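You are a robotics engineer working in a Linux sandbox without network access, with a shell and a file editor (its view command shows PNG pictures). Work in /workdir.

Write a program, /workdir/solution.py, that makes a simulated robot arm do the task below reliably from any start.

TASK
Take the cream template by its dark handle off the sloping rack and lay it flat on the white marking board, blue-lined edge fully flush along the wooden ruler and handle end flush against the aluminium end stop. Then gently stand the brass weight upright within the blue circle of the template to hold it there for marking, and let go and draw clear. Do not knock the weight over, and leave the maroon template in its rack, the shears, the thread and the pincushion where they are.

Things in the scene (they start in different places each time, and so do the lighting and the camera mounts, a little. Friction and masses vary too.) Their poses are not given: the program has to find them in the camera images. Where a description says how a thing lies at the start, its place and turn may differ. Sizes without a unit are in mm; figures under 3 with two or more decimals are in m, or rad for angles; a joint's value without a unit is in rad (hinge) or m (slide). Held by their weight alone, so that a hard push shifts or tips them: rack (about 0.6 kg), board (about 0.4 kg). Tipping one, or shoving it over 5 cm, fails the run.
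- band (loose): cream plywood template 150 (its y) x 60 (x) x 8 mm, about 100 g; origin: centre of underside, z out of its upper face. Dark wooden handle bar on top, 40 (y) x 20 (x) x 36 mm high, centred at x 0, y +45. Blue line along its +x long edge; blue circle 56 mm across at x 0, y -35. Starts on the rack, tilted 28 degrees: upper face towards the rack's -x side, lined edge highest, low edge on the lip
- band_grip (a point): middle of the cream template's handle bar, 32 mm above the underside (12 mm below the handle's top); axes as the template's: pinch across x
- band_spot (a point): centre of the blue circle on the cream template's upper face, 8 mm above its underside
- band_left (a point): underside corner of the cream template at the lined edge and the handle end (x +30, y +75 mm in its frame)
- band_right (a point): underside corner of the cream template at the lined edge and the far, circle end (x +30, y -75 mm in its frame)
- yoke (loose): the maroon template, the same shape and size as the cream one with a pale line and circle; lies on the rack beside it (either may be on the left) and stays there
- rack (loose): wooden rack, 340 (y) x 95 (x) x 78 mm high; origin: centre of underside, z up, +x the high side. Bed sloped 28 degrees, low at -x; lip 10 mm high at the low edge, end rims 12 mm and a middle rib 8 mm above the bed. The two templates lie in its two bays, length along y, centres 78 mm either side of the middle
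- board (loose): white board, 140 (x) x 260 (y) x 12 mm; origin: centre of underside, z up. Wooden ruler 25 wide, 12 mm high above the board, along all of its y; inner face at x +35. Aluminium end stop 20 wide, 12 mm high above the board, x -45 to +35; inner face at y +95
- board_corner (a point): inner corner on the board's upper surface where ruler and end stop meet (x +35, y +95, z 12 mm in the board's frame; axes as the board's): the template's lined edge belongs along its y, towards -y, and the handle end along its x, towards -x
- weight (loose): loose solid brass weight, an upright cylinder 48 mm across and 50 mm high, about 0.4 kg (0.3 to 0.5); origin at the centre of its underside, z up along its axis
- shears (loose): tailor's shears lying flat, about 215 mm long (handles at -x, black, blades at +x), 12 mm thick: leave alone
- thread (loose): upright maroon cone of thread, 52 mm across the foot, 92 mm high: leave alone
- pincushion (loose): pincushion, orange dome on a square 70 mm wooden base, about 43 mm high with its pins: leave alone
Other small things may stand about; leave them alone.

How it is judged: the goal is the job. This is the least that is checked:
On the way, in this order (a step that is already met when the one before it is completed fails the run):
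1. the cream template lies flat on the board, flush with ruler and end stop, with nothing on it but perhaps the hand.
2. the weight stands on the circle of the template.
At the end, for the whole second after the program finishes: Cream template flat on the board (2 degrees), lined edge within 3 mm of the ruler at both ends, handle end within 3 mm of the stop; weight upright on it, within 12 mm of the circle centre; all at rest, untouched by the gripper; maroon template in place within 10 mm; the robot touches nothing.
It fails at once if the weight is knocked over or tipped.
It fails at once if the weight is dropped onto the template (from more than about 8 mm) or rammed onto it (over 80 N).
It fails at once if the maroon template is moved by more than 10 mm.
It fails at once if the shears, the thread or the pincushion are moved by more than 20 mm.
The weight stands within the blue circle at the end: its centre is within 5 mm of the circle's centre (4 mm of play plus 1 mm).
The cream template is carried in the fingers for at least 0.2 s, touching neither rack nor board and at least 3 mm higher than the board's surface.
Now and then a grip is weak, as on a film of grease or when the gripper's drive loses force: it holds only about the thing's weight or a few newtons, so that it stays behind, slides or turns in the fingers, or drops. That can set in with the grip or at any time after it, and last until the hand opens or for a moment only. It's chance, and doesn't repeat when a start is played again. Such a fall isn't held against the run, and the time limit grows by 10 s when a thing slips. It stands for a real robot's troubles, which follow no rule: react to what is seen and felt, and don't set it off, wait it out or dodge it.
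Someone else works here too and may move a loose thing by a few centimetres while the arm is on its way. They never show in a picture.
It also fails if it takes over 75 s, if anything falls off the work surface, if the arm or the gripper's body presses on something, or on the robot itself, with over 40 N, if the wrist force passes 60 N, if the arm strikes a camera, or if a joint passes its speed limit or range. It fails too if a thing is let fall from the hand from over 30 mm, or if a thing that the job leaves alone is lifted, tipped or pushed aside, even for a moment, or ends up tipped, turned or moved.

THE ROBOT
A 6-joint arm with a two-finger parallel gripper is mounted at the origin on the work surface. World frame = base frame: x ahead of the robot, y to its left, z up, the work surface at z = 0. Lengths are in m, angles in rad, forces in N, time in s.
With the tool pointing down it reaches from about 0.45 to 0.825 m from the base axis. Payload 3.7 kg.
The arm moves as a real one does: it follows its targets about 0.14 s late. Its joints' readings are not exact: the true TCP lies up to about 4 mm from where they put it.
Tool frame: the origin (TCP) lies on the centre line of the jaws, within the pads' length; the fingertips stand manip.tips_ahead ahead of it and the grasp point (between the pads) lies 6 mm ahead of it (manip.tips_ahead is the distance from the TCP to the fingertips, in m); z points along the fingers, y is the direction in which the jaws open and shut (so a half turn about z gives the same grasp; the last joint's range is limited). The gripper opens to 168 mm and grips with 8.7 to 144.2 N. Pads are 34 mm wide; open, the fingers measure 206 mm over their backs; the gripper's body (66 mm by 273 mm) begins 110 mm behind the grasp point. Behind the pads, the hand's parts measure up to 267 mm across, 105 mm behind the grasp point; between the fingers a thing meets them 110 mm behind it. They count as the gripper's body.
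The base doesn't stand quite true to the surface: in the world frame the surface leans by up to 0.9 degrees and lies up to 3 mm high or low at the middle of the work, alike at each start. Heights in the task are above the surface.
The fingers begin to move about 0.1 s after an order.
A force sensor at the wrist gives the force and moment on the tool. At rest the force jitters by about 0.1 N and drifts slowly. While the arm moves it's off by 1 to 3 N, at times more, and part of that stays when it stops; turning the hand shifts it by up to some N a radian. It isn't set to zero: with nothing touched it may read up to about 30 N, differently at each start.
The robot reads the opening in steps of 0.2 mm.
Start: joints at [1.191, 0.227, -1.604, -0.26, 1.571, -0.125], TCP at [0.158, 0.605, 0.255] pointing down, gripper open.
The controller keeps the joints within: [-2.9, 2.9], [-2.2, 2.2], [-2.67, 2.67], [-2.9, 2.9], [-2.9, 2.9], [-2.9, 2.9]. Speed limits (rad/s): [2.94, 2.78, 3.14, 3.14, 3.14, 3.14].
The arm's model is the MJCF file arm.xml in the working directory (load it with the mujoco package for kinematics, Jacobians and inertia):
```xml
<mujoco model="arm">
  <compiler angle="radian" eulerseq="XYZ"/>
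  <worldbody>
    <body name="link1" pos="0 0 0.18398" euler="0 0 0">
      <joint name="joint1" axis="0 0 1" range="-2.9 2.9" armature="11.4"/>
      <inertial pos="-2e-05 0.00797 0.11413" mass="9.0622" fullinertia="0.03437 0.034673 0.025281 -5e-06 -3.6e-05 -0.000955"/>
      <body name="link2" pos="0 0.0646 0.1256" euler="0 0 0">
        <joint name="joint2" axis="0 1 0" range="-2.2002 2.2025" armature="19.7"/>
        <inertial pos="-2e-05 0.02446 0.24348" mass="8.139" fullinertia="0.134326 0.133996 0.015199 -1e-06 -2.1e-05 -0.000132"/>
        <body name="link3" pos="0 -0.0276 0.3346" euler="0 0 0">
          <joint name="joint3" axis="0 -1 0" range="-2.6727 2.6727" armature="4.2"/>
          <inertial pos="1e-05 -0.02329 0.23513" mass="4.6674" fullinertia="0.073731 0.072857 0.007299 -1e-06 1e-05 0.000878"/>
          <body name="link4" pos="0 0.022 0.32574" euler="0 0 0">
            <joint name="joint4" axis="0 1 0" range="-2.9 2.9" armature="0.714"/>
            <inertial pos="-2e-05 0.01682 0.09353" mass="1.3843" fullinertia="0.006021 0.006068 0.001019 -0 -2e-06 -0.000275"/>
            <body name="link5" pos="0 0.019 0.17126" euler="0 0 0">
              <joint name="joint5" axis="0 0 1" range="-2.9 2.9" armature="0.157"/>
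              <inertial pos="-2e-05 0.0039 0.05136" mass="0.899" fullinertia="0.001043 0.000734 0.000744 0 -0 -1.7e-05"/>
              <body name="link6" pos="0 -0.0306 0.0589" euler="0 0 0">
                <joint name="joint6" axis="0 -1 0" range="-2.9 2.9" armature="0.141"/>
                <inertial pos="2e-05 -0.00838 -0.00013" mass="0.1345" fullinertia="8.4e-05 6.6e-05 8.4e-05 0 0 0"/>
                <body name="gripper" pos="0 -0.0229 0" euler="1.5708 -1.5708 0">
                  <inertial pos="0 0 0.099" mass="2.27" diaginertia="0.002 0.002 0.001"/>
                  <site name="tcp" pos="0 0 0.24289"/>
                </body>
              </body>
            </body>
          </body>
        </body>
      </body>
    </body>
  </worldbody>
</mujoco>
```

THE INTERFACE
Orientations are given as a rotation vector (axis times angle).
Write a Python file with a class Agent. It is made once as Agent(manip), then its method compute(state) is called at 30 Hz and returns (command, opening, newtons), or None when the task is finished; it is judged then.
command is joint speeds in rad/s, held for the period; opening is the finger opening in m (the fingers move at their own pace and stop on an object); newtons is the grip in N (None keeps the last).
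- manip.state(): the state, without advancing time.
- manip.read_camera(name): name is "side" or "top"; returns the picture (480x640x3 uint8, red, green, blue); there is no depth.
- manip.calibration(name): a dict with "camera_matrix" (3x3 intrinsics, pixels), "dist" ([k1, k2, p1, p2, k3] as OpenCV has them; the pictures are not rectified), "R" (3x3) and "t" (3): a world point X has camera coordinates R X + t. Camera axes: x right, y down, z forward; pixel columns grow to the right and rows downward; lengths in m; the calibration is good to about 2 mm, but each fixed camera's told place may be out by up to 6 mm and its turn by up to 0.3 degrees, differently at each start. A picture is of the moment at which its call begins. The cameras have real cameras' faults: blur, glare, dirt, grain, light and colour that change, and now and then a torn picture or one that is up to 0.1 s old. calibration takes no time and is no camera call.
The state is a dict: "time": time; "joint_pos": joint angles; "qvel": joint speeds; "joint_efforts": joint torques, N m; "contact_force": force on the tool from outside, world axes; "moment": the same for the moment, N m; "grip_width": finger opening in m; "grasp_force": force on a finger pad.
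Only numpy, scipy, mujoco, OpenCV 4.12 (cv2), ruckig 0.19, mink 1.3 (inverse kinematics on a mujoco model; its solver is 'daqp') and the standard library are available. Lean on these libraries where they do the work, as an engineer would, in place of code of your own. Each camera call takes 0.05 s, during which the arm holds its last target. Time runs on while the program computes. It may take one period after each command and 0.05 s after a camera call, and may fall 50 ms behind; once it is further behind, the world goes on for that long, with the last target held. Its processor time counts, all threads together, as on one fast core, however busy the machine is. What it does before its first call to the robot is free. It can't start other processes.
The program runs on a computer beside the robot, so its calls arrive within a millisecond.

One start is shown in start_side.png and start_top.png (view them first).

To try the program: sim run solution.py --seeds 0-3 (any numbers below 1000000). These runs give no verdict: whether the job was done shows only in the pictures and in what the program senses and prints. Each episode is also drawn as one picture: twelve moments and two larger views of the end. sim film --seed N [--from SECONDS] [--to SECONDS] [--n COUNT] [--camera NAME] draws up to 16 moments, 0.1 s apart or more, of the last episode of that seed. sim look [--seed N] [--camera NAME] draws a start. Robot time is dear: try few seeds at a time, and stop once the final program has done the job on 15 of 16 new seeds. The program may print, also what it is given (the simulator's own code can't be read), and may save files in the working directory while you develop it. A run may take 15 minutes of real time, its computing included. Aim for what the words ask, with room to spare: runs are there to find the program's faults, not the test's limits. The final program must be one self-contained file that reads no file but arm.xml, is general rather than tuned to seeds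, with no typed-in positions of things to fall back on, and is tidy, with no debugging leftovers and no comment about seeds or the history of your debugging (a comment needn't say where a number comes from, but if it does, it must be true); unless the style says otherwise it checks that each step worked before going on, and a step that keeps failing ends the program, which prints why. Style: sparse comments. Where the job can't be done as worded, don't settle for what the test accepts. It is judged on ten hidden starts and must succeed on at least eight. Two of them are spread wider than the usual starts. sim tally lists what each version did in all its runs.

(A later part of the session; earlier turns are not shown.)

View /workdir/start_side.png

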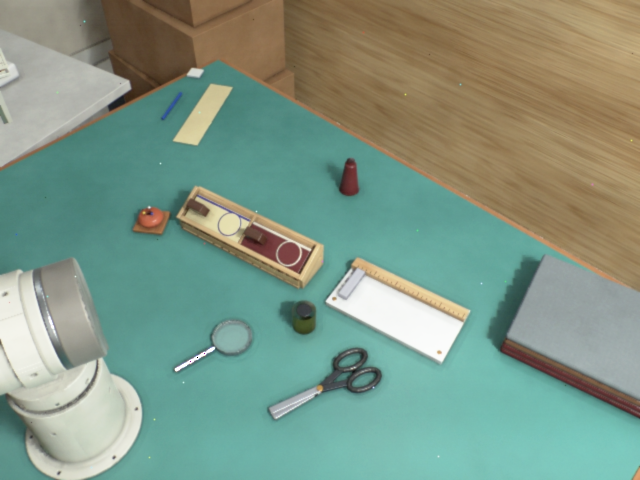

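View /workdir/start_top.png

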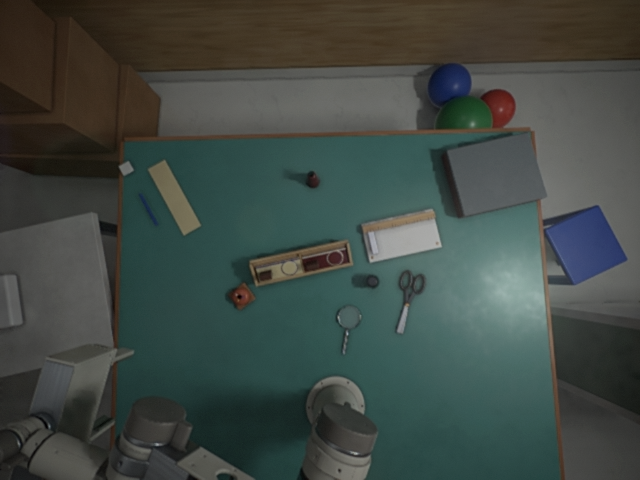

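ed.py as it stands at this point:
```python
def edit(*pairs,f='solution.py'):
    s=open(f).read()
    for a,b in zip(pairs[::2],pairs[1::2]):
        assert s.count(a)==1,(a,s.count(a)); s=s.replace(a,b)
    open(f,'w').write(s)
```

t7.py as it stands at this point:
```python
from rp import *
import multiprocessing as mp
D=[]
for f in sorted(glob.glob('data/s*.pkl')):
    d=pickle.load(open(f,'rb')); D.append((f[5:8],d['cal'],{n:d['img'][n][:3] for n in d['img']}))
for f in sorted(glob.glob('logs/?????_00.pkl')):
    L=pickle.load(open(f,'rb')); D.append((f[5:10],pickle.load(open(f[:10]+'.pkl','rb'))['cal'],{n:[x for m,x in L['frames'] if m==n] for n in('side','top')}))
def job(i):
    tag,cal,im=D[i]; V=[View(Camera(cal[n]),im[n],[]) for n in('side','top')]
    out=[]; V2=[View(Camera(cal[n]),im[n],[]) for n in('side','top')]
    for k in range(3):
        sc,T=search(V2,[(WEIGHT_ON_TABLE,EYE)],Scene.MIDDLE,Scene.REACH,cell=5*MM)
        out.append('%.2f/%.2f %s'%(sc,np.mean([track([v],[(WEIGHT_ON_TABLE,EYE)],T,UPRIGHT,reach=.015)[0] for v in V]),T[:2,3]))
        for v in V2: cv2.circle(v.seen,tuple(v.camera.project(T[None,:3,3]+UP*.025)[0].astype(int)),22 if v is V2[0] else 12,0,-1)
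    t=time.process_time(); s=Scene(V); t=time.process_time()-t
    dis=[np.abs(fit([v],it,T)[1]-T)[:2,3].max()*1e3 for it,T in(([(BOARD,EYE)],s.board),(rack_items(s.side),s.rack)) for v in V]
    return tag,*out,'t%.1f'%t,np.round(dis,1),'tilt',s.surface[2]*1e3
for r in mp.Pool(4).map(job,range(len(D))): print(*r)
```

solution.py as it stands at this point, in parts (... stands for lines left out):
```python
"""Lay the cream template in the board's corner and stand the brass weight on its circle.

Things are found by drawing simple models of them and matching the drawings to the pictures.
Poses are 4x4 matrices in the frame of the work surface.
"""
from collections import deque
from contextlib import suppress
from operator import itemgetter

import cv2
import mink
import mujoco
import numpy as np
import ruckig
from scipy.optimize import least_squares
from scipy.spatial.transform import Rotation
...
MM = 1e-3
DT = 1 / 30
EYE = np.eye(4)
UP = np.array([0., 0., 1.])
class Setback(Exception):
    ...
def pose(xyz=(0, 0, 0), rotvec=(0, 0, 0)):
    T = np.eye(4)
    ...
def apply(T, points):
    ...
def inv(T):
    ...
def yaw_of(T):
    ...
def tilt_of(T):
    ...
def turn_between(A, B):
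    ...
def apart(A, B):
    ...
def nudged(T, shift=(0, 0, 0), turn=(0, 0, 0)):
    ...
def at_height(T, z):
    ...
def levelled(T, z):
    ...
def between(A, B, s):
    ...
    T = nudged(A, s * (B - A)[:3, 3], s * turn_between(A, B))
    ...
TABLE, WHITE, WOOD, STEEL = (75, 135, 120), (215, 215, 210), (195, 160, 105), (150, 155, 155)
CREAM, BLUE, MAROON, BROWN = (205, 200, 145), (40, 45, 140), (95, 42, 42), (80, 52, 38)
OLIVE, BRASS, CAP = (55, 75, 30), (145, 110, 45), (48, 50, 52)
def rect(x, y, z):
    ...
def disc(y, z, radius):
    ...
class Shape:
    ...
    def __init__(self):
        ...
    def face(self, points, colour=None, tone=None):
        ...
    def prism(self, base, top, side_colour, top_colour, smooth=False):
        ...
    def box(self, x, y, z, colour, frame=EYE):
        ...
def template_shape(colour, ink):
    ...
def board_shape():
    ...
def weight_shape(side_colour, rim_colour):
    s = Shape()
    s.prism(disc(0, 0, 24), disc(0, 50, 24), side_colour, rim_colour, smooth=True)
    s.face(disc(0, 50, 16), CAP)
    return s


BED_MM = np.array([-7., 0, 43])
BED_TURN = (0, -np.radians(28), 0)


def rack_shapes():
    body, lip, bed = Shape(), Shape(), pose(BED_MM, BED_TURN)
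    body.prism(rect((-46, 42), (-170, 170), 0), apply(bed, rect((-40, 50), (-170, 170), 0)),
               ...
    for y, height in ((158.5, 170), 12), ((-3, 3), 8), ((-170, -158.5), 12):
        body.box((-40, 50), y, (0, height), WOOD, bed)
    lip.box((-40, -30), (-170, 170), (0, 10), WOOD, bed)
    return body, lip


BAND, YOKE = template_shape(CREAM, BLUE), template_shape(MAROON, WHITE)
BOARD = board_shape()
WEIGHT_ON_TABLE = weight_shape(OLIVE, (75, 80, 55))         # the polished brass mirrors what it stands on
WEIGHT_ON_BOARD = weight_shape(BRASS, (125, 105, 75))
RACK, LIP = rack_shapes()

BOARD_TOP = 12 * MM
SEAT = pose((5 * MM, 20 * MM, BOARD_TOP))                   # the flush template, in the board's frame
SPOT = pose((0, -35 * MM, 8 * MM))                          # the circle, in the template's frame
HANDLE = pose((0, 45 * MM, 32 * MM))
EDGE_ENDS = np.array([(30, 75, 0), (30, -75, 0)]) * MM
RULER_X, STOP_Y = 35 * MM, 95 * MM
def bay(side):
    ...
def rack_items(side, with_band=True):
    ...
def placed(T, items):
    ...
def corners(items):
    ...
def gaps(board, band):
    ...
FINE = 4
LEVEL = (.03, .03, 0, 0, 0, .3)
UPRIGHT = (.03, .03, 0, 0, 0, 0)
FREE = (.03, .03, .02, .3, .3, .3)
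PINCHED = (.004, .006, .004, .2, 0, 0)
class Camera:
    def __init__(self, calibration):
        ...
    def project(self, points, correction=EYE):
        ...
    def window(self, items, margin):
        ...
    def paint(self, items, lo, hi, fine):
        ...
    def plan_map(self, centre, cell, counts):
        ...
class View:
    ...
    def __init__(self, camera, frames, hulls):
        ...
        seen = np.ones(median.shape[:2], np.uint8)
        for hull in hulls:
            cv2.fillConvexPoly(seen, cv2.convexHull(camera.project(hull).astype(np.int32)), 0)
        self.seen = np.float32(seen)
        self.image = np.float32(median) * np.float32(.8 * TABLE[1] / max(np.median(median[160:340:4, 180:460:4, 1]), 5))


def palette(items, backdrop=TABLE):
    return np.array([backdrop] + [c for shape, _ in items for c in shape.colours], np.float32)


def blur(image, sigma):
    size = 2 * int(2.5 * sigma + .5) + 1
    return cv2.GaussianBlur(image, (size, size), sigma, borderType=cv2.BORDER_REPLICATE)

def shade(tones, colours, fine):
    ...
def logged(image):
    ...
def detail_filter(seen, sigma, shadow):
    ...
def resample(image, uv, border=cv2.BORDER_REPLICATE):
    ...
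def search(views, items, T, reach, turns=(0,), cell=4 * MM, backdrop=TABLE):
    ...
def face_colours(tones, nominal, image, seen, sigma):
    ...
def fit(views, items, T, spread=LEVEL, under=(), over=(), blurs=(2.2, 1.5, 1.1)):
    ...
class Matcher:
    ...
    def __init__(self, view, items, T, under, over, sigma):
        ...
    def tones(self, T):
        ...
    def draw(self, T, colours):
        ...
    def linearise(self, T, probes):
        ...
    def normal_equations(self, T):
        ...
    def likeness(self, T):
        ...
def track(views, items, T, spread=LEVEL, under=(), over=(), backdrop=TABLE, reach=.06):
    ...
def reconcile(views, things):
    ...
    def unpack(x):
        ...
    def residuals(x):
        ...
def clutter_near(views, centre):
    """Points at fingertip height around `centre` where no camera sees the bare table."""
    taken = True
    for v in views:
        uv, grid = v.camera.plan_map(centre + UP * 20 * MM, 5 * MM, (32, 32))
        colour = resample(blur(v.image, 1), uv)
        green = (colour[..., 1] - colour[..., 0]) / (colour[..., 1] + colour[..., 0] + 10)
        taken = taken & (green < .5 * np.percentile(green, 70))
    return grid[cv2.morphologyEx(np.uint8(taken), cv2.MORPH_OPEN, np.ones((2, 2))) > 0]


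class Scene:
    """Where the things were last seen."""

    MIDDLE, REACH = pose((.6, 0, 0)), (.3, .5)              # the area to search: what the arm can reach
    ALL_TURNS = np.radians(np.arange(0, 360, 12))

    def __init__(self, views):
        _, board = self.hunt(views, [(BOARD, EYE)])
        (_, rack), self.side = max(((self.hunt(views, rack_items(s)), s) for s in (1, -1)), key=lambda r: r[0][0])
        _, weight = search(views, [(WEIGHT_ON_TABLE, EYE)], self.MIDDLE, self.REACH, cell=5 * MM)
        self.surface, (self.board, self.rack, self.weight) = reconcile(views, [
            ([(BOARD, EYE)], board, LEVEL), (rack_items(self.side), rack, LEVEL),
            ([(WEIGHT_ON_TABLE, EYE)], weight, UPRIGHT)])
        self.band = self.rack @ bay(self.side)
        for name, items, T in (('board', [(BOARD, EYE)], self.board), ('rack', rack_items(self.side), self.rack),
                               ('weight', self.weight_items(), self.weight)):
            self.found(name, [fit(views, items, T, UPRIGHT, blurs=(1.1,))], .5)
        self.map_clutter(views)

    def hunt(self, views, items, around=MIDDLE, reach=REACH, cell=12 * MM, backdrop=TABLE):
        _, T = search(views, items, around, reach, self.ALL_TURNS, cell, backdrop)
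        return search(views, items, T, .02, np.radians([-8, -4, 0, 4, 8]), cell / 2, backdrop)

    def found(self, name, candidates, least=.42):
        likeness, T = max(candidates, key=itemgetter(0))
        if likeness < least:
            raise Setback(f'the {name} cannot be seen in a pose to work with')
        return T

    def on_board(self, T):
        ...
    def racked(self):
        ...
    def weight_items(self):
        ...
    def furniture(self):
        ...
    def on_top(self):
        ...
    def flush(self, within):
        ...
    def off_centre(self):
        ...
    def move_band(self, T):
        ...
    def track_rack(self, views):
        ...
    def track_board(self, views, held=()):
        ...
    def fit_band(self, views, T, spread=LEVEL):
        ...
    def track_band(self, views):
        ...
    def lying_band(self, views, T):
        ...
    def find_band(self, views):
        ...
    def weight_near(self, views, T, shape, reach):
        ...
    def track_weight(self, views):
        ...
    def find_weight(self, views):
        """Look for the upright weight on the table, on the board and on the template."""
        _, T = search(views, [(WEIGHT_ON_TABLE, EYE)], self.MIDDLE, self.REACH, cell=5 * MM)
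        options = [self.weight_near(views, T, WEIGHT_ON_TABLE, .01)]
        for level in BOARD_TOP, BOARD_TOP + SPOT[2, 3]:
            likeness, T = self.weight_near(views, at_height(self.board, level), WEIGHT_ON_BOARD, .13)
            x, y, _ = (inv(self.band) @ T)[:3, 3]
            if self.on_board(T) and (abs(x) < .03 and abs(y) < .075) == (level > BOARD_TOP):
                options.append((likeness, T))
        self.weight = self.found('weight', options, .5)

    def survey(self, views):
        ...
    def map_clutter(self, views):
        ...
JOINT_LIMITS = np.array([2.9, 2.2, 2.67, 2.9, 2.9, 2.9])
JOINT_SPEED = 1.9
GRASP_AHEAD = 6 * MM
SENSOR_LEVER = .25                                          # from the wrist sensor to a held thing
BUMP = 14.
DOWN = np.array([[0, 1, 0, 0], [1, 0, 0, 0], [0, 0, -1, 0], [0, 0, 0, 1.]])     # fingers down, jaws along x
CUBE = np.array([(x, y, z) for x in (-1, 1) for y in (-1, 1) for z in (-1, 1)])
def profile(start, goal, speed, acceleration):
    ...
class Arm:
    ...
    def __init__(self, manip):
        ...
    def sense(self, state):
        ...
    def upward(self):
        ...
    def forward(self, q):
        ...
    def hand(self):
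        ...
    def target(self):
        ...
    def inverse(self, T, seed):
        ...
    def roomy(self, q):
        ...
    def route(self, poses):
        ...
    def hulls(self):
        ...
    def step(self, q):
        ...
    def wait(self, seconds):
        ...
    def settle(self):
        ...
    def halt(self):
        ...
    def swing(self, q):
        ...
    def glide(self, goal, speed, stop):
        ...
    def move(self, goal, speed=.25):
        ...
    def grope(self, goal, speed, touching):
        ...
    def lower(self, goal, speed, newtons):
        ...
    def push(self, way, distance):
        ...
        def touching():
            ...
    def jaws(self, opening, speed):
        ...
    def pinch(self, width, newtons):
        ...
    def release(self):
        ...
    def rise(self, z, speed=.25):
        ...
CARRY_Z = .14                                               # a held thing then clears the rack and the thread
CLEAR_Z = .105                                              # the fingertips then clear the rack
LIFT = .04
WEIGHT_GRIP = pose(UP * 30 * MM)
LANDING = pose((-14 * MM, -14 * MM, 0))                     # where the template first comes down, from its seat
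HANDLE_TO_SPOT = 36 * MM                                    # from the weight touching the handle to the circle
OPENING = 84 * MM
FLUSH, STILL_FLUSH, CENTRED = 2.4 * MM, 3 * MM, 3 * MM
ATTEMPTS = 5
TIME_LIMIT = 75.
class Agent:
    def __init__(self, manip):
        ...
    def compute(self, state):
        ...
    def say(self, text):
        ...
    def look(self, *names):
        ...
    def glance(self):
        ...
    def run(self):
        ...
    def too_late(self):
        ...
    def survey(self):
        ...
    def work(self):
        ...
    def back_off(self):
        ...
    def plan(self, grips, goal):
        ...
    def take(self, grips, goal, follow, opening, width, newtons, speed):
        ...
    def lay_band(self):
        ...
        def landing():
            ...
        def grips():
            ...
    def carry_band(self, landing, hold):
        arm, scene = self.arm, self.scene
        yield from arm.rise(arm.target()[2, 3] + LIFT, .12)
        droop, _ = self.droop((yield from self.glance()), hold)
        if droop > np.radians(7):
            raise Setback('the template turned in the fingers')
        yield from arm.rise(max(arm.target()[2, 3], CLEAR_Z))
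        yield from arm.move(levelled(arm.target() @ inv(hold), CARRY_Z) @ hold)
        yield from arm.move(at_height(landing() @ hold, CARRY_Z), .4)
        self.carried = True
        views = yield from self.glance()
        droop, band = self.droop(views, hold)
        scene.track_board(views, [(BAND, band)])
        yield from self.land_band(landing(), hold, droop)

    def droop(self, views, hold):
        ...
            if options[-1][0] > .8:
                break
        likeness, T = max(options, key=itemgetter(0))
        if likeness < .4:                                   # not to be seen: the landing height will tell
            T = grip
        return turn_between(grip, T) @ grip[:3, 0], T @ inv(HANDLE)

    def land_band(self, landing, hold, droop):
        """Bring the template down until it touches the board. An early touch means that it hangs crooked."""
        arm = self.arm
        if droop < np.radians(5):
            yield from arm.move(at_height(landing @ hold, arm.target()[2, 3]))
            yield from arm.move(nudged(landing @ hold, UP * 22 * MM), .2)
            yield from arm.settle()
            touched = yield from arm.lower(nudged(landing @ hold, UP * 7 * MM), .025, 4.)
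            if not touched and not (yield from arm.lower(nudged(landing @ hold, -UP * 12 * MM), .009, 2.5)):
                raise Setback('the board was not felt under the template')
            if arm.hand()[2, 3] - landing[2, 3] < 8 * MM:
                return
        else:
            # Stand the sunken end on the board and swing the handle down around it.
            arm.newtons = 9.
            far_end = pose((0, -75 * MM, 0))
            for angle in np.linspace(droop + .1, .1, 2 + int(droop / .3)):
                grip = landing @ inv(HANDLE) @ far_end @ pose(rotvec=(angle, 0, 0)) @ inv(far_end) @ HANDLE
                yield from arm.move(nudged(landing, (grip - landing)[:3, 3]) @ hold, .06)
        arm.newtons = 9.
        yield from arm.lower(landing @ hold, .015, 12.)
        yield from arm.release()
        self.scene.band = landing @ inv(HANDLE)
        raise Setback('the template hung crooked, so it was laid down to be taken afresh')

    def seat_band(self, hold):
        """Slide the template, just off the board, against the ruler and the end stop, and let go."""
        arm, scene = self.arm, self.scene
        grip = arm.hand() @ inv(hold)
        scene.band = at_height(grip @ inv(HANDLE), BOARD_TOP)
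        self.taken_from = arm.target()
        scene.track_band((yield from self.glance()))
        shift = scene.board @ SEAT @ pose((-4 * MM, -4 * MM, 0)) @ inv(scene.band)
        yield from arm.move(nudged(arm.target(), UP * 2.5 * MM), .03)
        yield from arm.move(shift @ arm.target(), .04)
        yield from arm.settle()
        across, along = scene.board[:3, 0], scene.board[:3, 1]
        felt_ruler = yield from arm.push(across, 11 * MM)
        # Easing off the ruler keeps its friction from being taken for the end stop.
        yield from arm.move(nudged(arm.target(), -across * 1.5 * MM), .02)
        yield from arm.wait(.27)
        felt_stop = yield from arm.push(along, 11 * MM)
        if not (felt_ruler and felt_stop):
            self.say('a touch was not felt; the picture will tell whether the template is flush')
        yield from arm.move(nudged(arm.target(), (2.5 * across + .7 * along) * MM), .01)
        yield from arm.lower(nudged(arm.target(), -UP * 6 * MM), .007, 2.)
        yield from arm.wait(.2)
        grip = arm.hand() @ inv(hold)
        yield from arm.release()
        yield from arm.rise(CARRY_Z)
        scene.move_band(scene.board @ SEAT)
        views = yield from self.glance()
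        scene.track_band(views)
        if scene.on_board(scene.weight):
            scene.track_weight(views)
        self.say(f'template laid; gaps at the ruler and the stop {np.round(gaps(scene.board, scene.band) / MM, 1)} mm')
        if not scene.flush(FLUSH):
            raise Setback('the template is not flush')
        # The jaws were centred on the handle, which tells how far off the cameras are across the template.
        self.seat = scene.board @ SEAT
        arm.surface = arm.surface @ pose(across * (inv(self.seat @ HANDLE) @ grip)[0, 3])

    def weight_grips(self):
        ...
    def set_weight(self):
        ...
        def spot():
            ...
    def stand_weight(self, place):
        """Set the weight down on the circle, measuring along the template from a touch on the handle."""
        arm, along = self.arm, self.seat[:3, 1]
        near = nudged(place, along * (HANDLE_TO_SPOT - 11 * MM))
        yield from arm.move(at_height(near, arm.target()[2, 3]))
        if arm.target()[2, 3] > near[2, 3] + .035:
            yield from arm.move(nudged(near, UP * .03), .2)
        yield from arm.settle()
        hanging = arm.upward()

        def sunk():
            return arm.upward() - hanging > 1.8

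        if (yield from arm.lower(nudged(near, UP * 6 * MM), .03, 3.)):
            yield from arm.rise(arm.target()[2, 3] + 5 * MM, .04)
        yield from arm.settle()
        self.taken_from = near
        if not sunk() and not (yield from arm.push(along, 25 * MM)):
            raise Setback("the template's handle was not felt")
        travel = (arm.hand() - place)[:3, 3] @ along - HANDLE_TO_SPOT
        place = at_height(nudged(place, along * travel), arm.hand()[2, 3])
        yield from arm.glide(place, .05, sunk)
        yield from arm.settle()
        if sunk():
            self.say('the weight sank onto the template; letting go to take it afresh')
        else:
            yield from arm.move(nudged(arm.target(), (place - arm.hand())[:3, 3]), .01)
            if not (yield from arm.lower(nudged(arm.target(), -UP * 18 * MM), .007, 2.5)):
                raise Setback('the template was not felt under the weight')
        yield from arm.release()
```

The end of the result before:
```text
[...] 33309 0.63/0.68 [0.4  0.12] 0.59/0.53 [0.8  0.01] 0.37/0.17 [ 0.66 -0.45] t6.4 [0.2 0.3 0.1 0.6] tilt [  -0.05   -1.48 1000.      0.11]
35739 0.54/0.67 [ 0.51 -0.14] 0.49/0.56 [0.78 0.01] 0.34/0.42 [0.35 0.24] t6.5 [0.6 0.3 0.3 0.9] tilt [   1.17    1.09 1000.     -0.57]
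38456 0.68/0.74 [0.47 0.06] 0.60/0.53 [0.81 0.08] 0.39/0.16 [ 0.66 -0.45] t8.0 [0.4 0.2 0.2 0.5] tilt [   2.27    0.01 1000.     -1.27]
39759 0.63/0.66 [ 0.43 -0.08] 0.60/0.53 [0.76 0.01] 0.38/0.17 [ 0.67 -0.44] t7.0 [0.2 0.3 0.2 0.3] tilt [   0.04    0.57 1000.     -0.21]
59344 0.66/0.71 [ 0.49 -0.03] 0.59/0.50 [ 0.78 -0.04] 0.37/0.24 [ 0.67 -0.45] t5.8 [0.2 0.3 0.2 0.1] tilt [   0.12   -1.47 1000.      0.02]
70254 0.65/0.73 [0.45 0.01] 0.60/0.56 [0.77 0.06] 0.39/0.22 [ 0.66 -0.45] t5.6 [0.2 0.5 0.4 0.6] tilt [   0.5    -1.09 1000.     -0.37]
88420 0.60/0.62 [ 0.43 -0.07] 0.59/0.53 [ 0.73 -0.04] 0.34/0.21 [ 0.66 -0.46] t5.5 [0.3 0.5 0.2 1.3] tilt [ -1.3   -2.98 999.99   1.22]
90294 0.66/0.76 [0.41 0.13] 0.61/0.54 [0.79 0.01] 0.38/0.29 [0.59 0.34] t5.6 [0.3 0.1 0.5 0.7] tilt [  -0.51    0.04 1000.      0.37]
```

```bash
cd /workdir; python - <<'E'
from ed import edit
edit("BED_MM = np.array","""def thread_shape():
    s = Shape()
    s.prism(disc(0, 0, 25), disc(0, 88, 11), MAROON, MAROON, smooth=True)
    return s


BED_MM = np.array""",
"BOARD = board_shape()\n","BOARD, THREAD = board_shape(), thread_shape()\n",
"""

def palette(""","""
    def without(self, items):
        view = copy(self)
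        painted = self.camera.paint(items, np.zeros(2, int), np.array(self.seen.shape[::-1]), 1)
        view.seen = self.seen * (cv2.dilate(painted, np.ones((9, 9))) == 0)
        return view


def palette(""",
"from contextlib import suppress\n","from contextlib import suppress\nfrom copy import copy\n",
"        _, weight = search(views, [(WEIGHT_ON_TABLE, EYE)], self.MIDDLE, self.REACH, cell=5 * MM)\n","        weight = self.hunt_weight(views)\n",
"""        _, T = search(views, [(WEIGHT_ON_TABLE, EYE)], self.MIDDLE, self.REACH, cell=5 * MM)
        options = [self.weight_near(views, T, WEIGHT_ON_TABLE, .01)]""","""        options = [self.weight_near(views, self.hunt_weight(views), WEIGHT_ON_TABLE, .01)]""",
"    def found(self,","""    def hunt_weight(self, views):
        \"\"\"The likeliest place of the weight on the table, once the look-alike thread is set aside.\"\"\"
        _, thread = search(views, [(THREAD, EYE)], self.MIDDLE, self.REACH, cell=5 * MM)
        views = [v.without([(THREAD, thread)]) for v in views]
        return search(views, [(WEIGHT_ON_TABLE, EYE)], self.MIDDLE, self.REACH, cell=5 * MM)[1]

    def found(self,""")
s=open('t7.py').read()
a=s.index("    out=[]"); b=s.index("for r in mp")
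s=s[:a]+'''    out=[]
    sc,Th=search(V,[(THREAD,EYE)],Scene.MIDDLE,Scene.REACH,cell=5*MM); out.append('%.2f %s'%(sc,Th[:2,3]))
    V2=[v.without([(THREAD,Th)]) for v in V]
    sc,T=search(V2,[(THREAD,EYE)],Scene.MIDDLE,Scene.REACH,cell=5*MM); out.append('%.2f %s |'%(sc,T[:2,3]))
    for k in range(2):
        sc,T=search(V2,[(WEIGHT_ON_TABLE,EYE)],Scene.MIDDLE,Scene.REACH,cell=5*MM); out.append('%.2f %s'%(sc,T[:2,3]))
        V2=[v.without([(WEIGHT_ON_TABLE,T)]) for v in V2]
    s=Scene.__new__(Scene)
    out.append('| rack '+' '.join('%.2f'%s.hunt(V,rack_items(k))[0] for k in (1,-1)))
    sc,T=s.hunt(V,[(BOARD,EYE)]); out.append('board %.2f flipped %.2f'%(sc,search(V,[(BOARD,EYE)],T,.03,np.pi+np.radians([-6,0,6]),12*MM)[0]))
    return tag,*out
'''+s[b:]
open('t8.py','w').write(s)
E
python t8.py
```

```text
s0_ 0.76 [0.78 0.01] 0.38 [ 0.49 -0.14] | 0.63 [ 0.48 -0.14] 0.35 [ 0.66 -0.45] | rack 0.71 0.45 board 0.80 flipped 0.57
s10 0.71 [ 0.81 -0.02] 0.33 [ 0.44 -0.04] | 0.60 [ 0.43 -0.04] 0.37 [ 0.66 -0.45] | rack 0.51 0.79 board 0.82 flipped 0.59
s11 0.67 [0.78 0.01] 0.41 [0.42 0.18] | 0.58 [0.41 0.18] 0.33 [0.34 0.28] | rack 0.58 0.75 board 0.72 flipped 0.55
s1_ 0.72 [ 0.78 -0.04] 0.37 [ 0.49 -0.03] | 0.65 [ 0.49 -0.03] 0.38 [ 0.67 -0.45] | rack 0.50 0.83 board 0.83 flipped 0.60
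s2_ 0.68 [0.78 0.01] 0.35 [ 0.51 -0.14] | 0.53 [ 0.51 -0.14] 0.34 [0.35 0.24] | rack 0.45 0.76 board 0.81 flipped 0.60
s3_ 0.73 [0.8 0. ] 0.40 [0.41 0.12] | 0.63 [0.4  0.12] 0.37 [ 0.66 -0.45] | rack 0.78 0.51 board 0.85 flipped 0.59
s4_ 0.73 [ 0.76 -0.04] 0.44 [0.42 0.1 ] | 0.66 [0.41 0.1 ] 0.38 [ 0.62 -0.18] | rack 0.82 0.49 board 0.84 flipped 0.61
s5_ 0.76 [0.75 0.  ] 0.40 [ 0.43 -0.09] | 0.67 [ 0.43 -0.09] 0.38 [ 0.66 -0.46] | rack 0.84 0.49 board 0.81 flipped 0.60
s6_ 0.66 [ 0.8  -0.02] 0.42 [0.45 0.06] | 0.65 [0.45 0.06] 0.35 [0.32 0.26] | rack 0.75 0.49 board 0.75 flipped 0.56
s7_ 0.73 [ 0.73 -0.01] 0.38 [ 0.44 -0.01] | 0.63 [ 0.44 -0.01] 0.36 [ 0.66 -0.45] | rack 0.77 0.53 board 0.84 flipped 0.58
s8_ 0.69 [ 0.79 -0.04] 0.36 [0.42 0.13] | 0.59 [0.41 0.13] 0.38 [0.51 0.24] | rack 0.79 0.54 board 0.81 flipped 0.59
s9_ 0.69 [ 0.78 -0.04] 0.40 [0.44 0.01] | 0.62 [0.44 0.03] 0.36 [ 0.66 -0.45] | rack 0.53 0.77 board 0.84 flipped 0.61
01895 0.76 [0.81 0.01] 0.42 [ 0.49 -0.11] | 0.67 [ 0.49 -0.11] 0.36 [ 0.67 -0.46] | rack 0.51 0.81 board 0.82 flipped 0.56
08630 0.73 [0.78 0.03] 0.36 [ 0.43 -0.07] | 0.57 [ 0.42 -0.07] 0.34 [ 0.66 -0.45] | rack 0.51 0.71 board 0.81 flipped 0.59
08875 0.78 [0.8  0.01] 0.40 [0.47 0.06] | 0.66 [0.46 0.06] 0.39 [ 0.52 -0.27] | rack 0.79 0.54 board 0.82 flipped 0.59
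13117 0.63 [ 0.79 -0.04] 0.37 [0.42 0.  ] | 0.64 [0.42 0.  ] 0.32 [0.36 0.26] | rack 0.77 0.48 board 0.76 flipped 0.55
13534 0.77 [ 0.79 -0.01] 0.38 [ 0.43 -0.07] | 0.65 [ 0.43 -0.07] 0.38 [ 0.66 -0.45] | rack 0.52 0.82 board 0.87 flipped 0.63
23901 0.73 [ 0.76 -0.04] 0.44 [0.42 0.1 ] | 0.66 [0.41 0.1 ] 0.37 [ 0.62 -0.18] | rack 0.82 0.49 board 0.84 flipped 0.61
26971 0.75 [0.76 0.01] 0.40 [0.32 0.35] | 0.64 [0.46 0.02] 0.39 [0.31 0.35] | rack 0.50 0.75 board 0.82 flipped 0.60
33309 0.73 [0.8 0. ] 0.40 [0.41 0.12] | 0.63 [0.4  0.12] 0.37 [ 0.66 -0.45] | rack 0.78 0.51 board 0.85 flipped 0.59
35739 0.67 [0.78 0.01] 0.35 [ 0.51 -0.14] | 0.54 [ 0.51 -0.14] 0.34 [0.35 0.24] | rack 0.45 0.76 board 0.81 flipped 0.60
38456 0.78 [0.81 0.07] 0.44 [0.47 0.06] | 0.68 [0.47 0.06] 0.39 [ 0.66 -0.45] | rack 0.79 0.49 board 0.85 flipped 0.57
39759 0.74 [0.76 0.01] 0.39 [ 0.43 -0.07] | 0.63 [ 0.43 -0.08] 0.38 [ 0.67 -0.44] | rack 0.50 0.81 board 0.86 flipped 0.60
59344 0.72 [ 0.78 -0.04] 0.38 [ 0.49 -0.03] | 0.66 [ 0.49 -0.03] 0.37 [ 0.67 -0.45] | rack 0.50 0.83 board 0.83 flipped 0.60
70254 0.75 [0.77 0.06] 0.39 [0.45 0.01] | 0.65 [0.45 0.01] 0.39 [ 0.66 -0.45] | rack 0.50 0.82 board 0.84 flipped 0.60
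88420 0.73 [ 0.73 -0.04] 0.39 [ 0.43 -0.07] | 0.60 [ 0.43 -0.07] 0.34 [ 0.66 -0.46] | rack 0.81 0.51 board 0.86 flipped 0.59
90294 0.79 [0.8  0.01] 0.42 [0.42 0.12] | 0.66 [0.41 0.13] 0.38 [0.59 0.34] | rack 0.52 0.83 board 0.85 flipped 0.61
```

```bash
cd /workdir; python - <<'E'
from ed import edit
s=open('solution.py').read()
a=s.index("    def land_band(self"); b=s.index("    def seat_band(")
s=s[:a]+'''    def land_band(self, landing, hold):
        """Bring the template down until it touches. True if that was at the height of the board."""
        arm = self.arm
        yield from arm.move(at_height(landing @ hold, arm.target()[2, 3]))
        yield from arm.move(nudged(landing @ hold, UP * 22 * MM), .2)
        yield from arm.settle()
        touched = yield from arm.lower(nudged(landing @ hold, UP * 7 * MM), .025, 4.)
        if not touched and not (yield from arm.lower(nudged(landing @ hold, -UP * 12 * MM), .009, 2.5)):
            raise Setback('the board was not felt under the template')
        return arm.hand()[2, 3] - landing[2, 3] < 8 * MM

    def ease_down(self, landing, hold, droop):
        """Stand a crooked template's low end on the board, swing the handle down around it and let go."""
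        arm = self.arm
        arm.newtons = 9.
        far_end = landing @ inv(HANDLE) @ pose((0, -75 * MM, 0))
        for angle in np.linspace(droop + .12, .12, 2 + int(droop / .3)):
            grip = far_end @ pose(rotvec=(angle, 0, 0)) @ inv(far_end) @ landing
            yield from arm.move(nudged(landing, (grip - landing)[:3, 3]) @ hold, .06)
        yield from arm.lower(landing @ hold, .015, 10.)
        yield from arm.release()
        self.scene.band = landing @ inv(HANDLE)

'''+s[b:]
open('solution.py','w').write(s)
edit("""        views = yield from self.glance()
        droop, band = self.droop(views, hold)
        scene.track_board(views, [(BAND, band)])
        yield from self.land_band(landing(), hold, droop)
""","""        for retry in False, True, True:
            before, views = scene.board, (yield from self.glance())
            droop, band = self.droop(views, hold)
            scene.track_board(views, [(BAND, band)])
            if droop > np.radians(5) or retry and apart(before, scene.board) < 5 * MM:
                break
            if (yield from self.land_band(landing(), hold)):
                return
            yield from arm.rise(arm.target()[2, 3] + 20 * MM, .1)
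        yield from self.ease_down(landing(), hold, max(droop, 0))
        raise Setback('the template hung crooked, so it was laid down to be taken afresh')
""",
"""        if arm.target()[2, 3] > near[2, 3] + .035:
            yield from arm.move(nudged(near, UP * .03), .2)
""","""        yield from arm.rise(min(arm.target()[2, 3], near[2, 3] + 44 * MM), .2)
""",
"nudged(near, UP * 6 * MM), .03, 3.)","nudged(near, UP * 6 * MM), .035, 3.5)",
"        self.taken_from = near\n","",
"""        if sunk():
            self.say('the weight sank onto the template; letting go to take it afresh')
        else:
            yield from arm.move(nudged(arm.target(), (place - arm.hand())[:3, 3]), .01)
            if not (yield from arm.lower(nudged(arm.target(), -UP * 18 * MM), .007, 2.5)):
                raise Setback('the template was not felt under the weight')
""","""        if sunk():
            self.say('the weight sank in the fingers onto the template')
        else:
            yield from arm.move(nudged(arm.target(), (place - arm.hand())[:3, 3]), .01)
        touched = yield from arm.lower(nudged(arm.target(), -UP * 15 * MM), .007, 2.5)
        if not touched and not sunk():
            raise Setback('the template was not felt under the weight')
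""",
"pose((.6, 0, 0)), (.3, .5)  ","pose((.6, 0, 0)), (.33, .5) ",
"blurs=(1.1,))], .5)","blurs=(1.1,))], .45)")
E
mk(){ cat solution.py dbg.py > $1; echo "HOLD=$3" >> $1; sed "s/COND/$2/" fault.py >> $1; }
D="np.linalg.norm((s.arm.hand()-s.taken_from)[:2,3])"
mk fa.py "hw<.03 and $D>.05" .3
mk fb.py "hw<.03 and s.arm.hand()[2,3]>.125" .3
mk fc.py "hw<.03 and $D>.1 and s.arm.hand()[2,3]<.12" .3
mk fd.py "hw>.03 and $D>.05 and s.arm.hand()[2,3]<.0585 and np.linalg.norm((s.arm.hand()-s.seat@SPOT)[:2,3])>.03" .25
(sim run fa.py --seeds 23 > a.txt & sim run fb.py --seeds 21 > b.txt & sim run fc.py --seeds 24 > c.txt & sim run fd.py --seeds 25 > d.txt & wait); cat a.txt b.txt c.txt d.txt
```

```text
seed 23: ran (70.78 s, 16.89 s of it while the program computed)
  peaks (forces smoothed over 0.04 s; joint_speed as a share of its limit): {'wrist_N': 32.3, 'joint_speed': 0.67}; upsets: ['board was moved 27 mm at 12.0 s']
  printed:
    tag 18410
    FAULT at 11.7333 [0.587 0.147 0.14 ]
          @0.0 b0.90 r0.89 w0.68 @5.2 r0.92 t0.87 @10.1 droop-0.9
     12.2 s: setback: the thing slipped out of the fingers
          @15.6 r0.82 b0.87 w0.68/0.53 r0.82 t0.51 t0.51/0.57/0.64/0.21/0.34/0.65 @20.1 t0.65
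     24.2 s: setback: the thing slipped out of the fingers
          @28.1 r0.88 b0.85 w0.68/0.39 t0.66 t0.63/0.59/0.63/0.22/0.42/0.64 @33.4 t0.64
     37.1 s: setback: the fingers closed to 27 mm instead of 20 mm
          @40.8 r0.88 b0.85 w0.68/0.41 t0.63 t0.62/0.61/0.62/0.21/0.39/0.64 @45.5 t0.64
     49.7 s: setback: the hand bumped into something
          @53.8 r0.88 b0.86 w0.68/0.52 t0.66 t0.65/0.62/0.65/0.22/0.41/0.69 @60.0 t0.64 @60.7 t0.64
     65.2 s: setback: the fingers closed to 1 mm instead of 20 mm
         
     65.2 s: giving up: 5 setbacks
seed 23 drawn, picture: /workdir/pics/film_34_23.png
1 run
seed 21: ran (66.18 s, 5.57 s of it while the program computed)
  peaks (forces smoothed over 0.04 s; joint_speed as a share of its limit): {'wrist_N': 54.81, 'joint_speed': 0.67}
  printed:
    tag 08630
    FAULT at 9.5167 [ 0.451 -0.337  0.126]
          @0.0 b0.93 r0.85 w0.62 @3.8 r0.84 t0.86 @8.7 droop-1.9
     10.0 s: setback: the thing slipped out of the fingers
          @13.3 r0.72 b0.93 w0.64/0.41 r0.72 t0.36 t0.35/0.18/0.80 @17.4 t0.82
     19.9 s: setback: a finger came down on something
          @23.9 r0.82 b0.93 w0.64/0.42 t0.86 t0.86 @27.6 t0.88 @32.6 droop-0.3 @35.8 droop-0.2 b0.89 z-0.5 lean0.00 @39.8 b0.89 t0.94 push+5.9 push+3.6 @47.2 b0.92 t0.91
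     47.2 s: template laid; gaps at the ruler and the stop [ 0.4 -0.3 -0. ] mm
          bias2.5 @48.6 w0.81 @54.4 b0.87 t0.89 push+14.9 @64.5 w0.92 b0.91 t0.89 w0.92
     64.5 s: weight set down [0.1 0.7] mm from the circle's centre
         
     64.5 s: done
seed 21 drawn, picture: /workdir/pics/film_33_21.png
1 run
seed 24: ran (54.85 s, 6.17 s of it while the program computed)
  peaks (forces smoothed over 0.04 s; joint_speed as a share of its limit): {'wrist_N': 55.1, 'joint_speed': 0.67}; upsets: ['board was moved 35 mm at 3.4 s']
  printed:
    tag 95501
    FAULT at 13.7167 [0.554 0.186 0.116]
          @0.0 b0.92 r0.85 w0.63 @4.3 r0.88 t0.92 @9.3 droop3.3 @12.0 droop0.2 b0.84
     14.1 s: setback: the hand bumped into something
         
     14.2 s: setback: the thing slipped out of the fingers
         
     15.3 s: setback: the hand bumped into something
          @19.3 r0.77 b0.80 w0.63/0.30 r0.77 t0.55 t0.54/0.84 @23.3 b0.85 t0.88 z0.6 lean0.00 @28.8 b0.78 t0.91 push+6.7 push+5.7 @36.6 b0.89 t0.91
     36.6 s: template laid; gaps at the ruler and the stop [ 0.  -0.7 -1. ] mm
          bias5.2 @38.1 w0.82 @43.7 b0.81 t0.90 push+12.9 @53.1 w0.91 b0.86 t0.88 w0.92
     53.1 s: weight set down [0.9 0.7] mm from the circle's centre
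         
     53.1 s: done
seed 24 drawn, picture: /workdir/pics/film_36_24.png
1 run
seed 25: ran (53.21 s, 3.77 s of it while the program computed)
  peaks (forces smoothed over 0.04 s; joint_speed as a share of its limit): {'wrist_N': 9.35, 'joint_speed': 0.66}
  printed:
    tag 79086
          @0.0 b0.92 r0.88 w0.78 @4.5 r0.92 t0.94 @9.4 droop1.2 @12.6 droop1.1 b0.95 z1.4 lean0.00 @16.4 b0.93 t0.97 push+5.2 push+5.3 @24.1 b0.95 t0.94
     24.1 s: template laid; gaps at the ruler and the stop [0.  0.4 0.5] mm
    FAULT at 35.5833 [ 0.611 -0.149  0.056]
          bias1.9 @25.5 w0.90 @31.2 b0.91 t0.94 push+10.4
     36.6 s: the weight sank in the fingers onto the template
          @38.7 w0.90 b0.93 t0.89 w0.90
     38.7 s: weight set down [ 0.7 33.9] mm from the circle's centre
          @39.8 w0.91 push+13.5 @51.6 w0.89 b0.93 t0.88 w0.91
     51.6 s: weight set down [-0.2  0.1] mm from the circle's centre
         
     51.6 s: done
seed 25 drawn, picture: /workdir/pics/film_35_25.png
1 run
```

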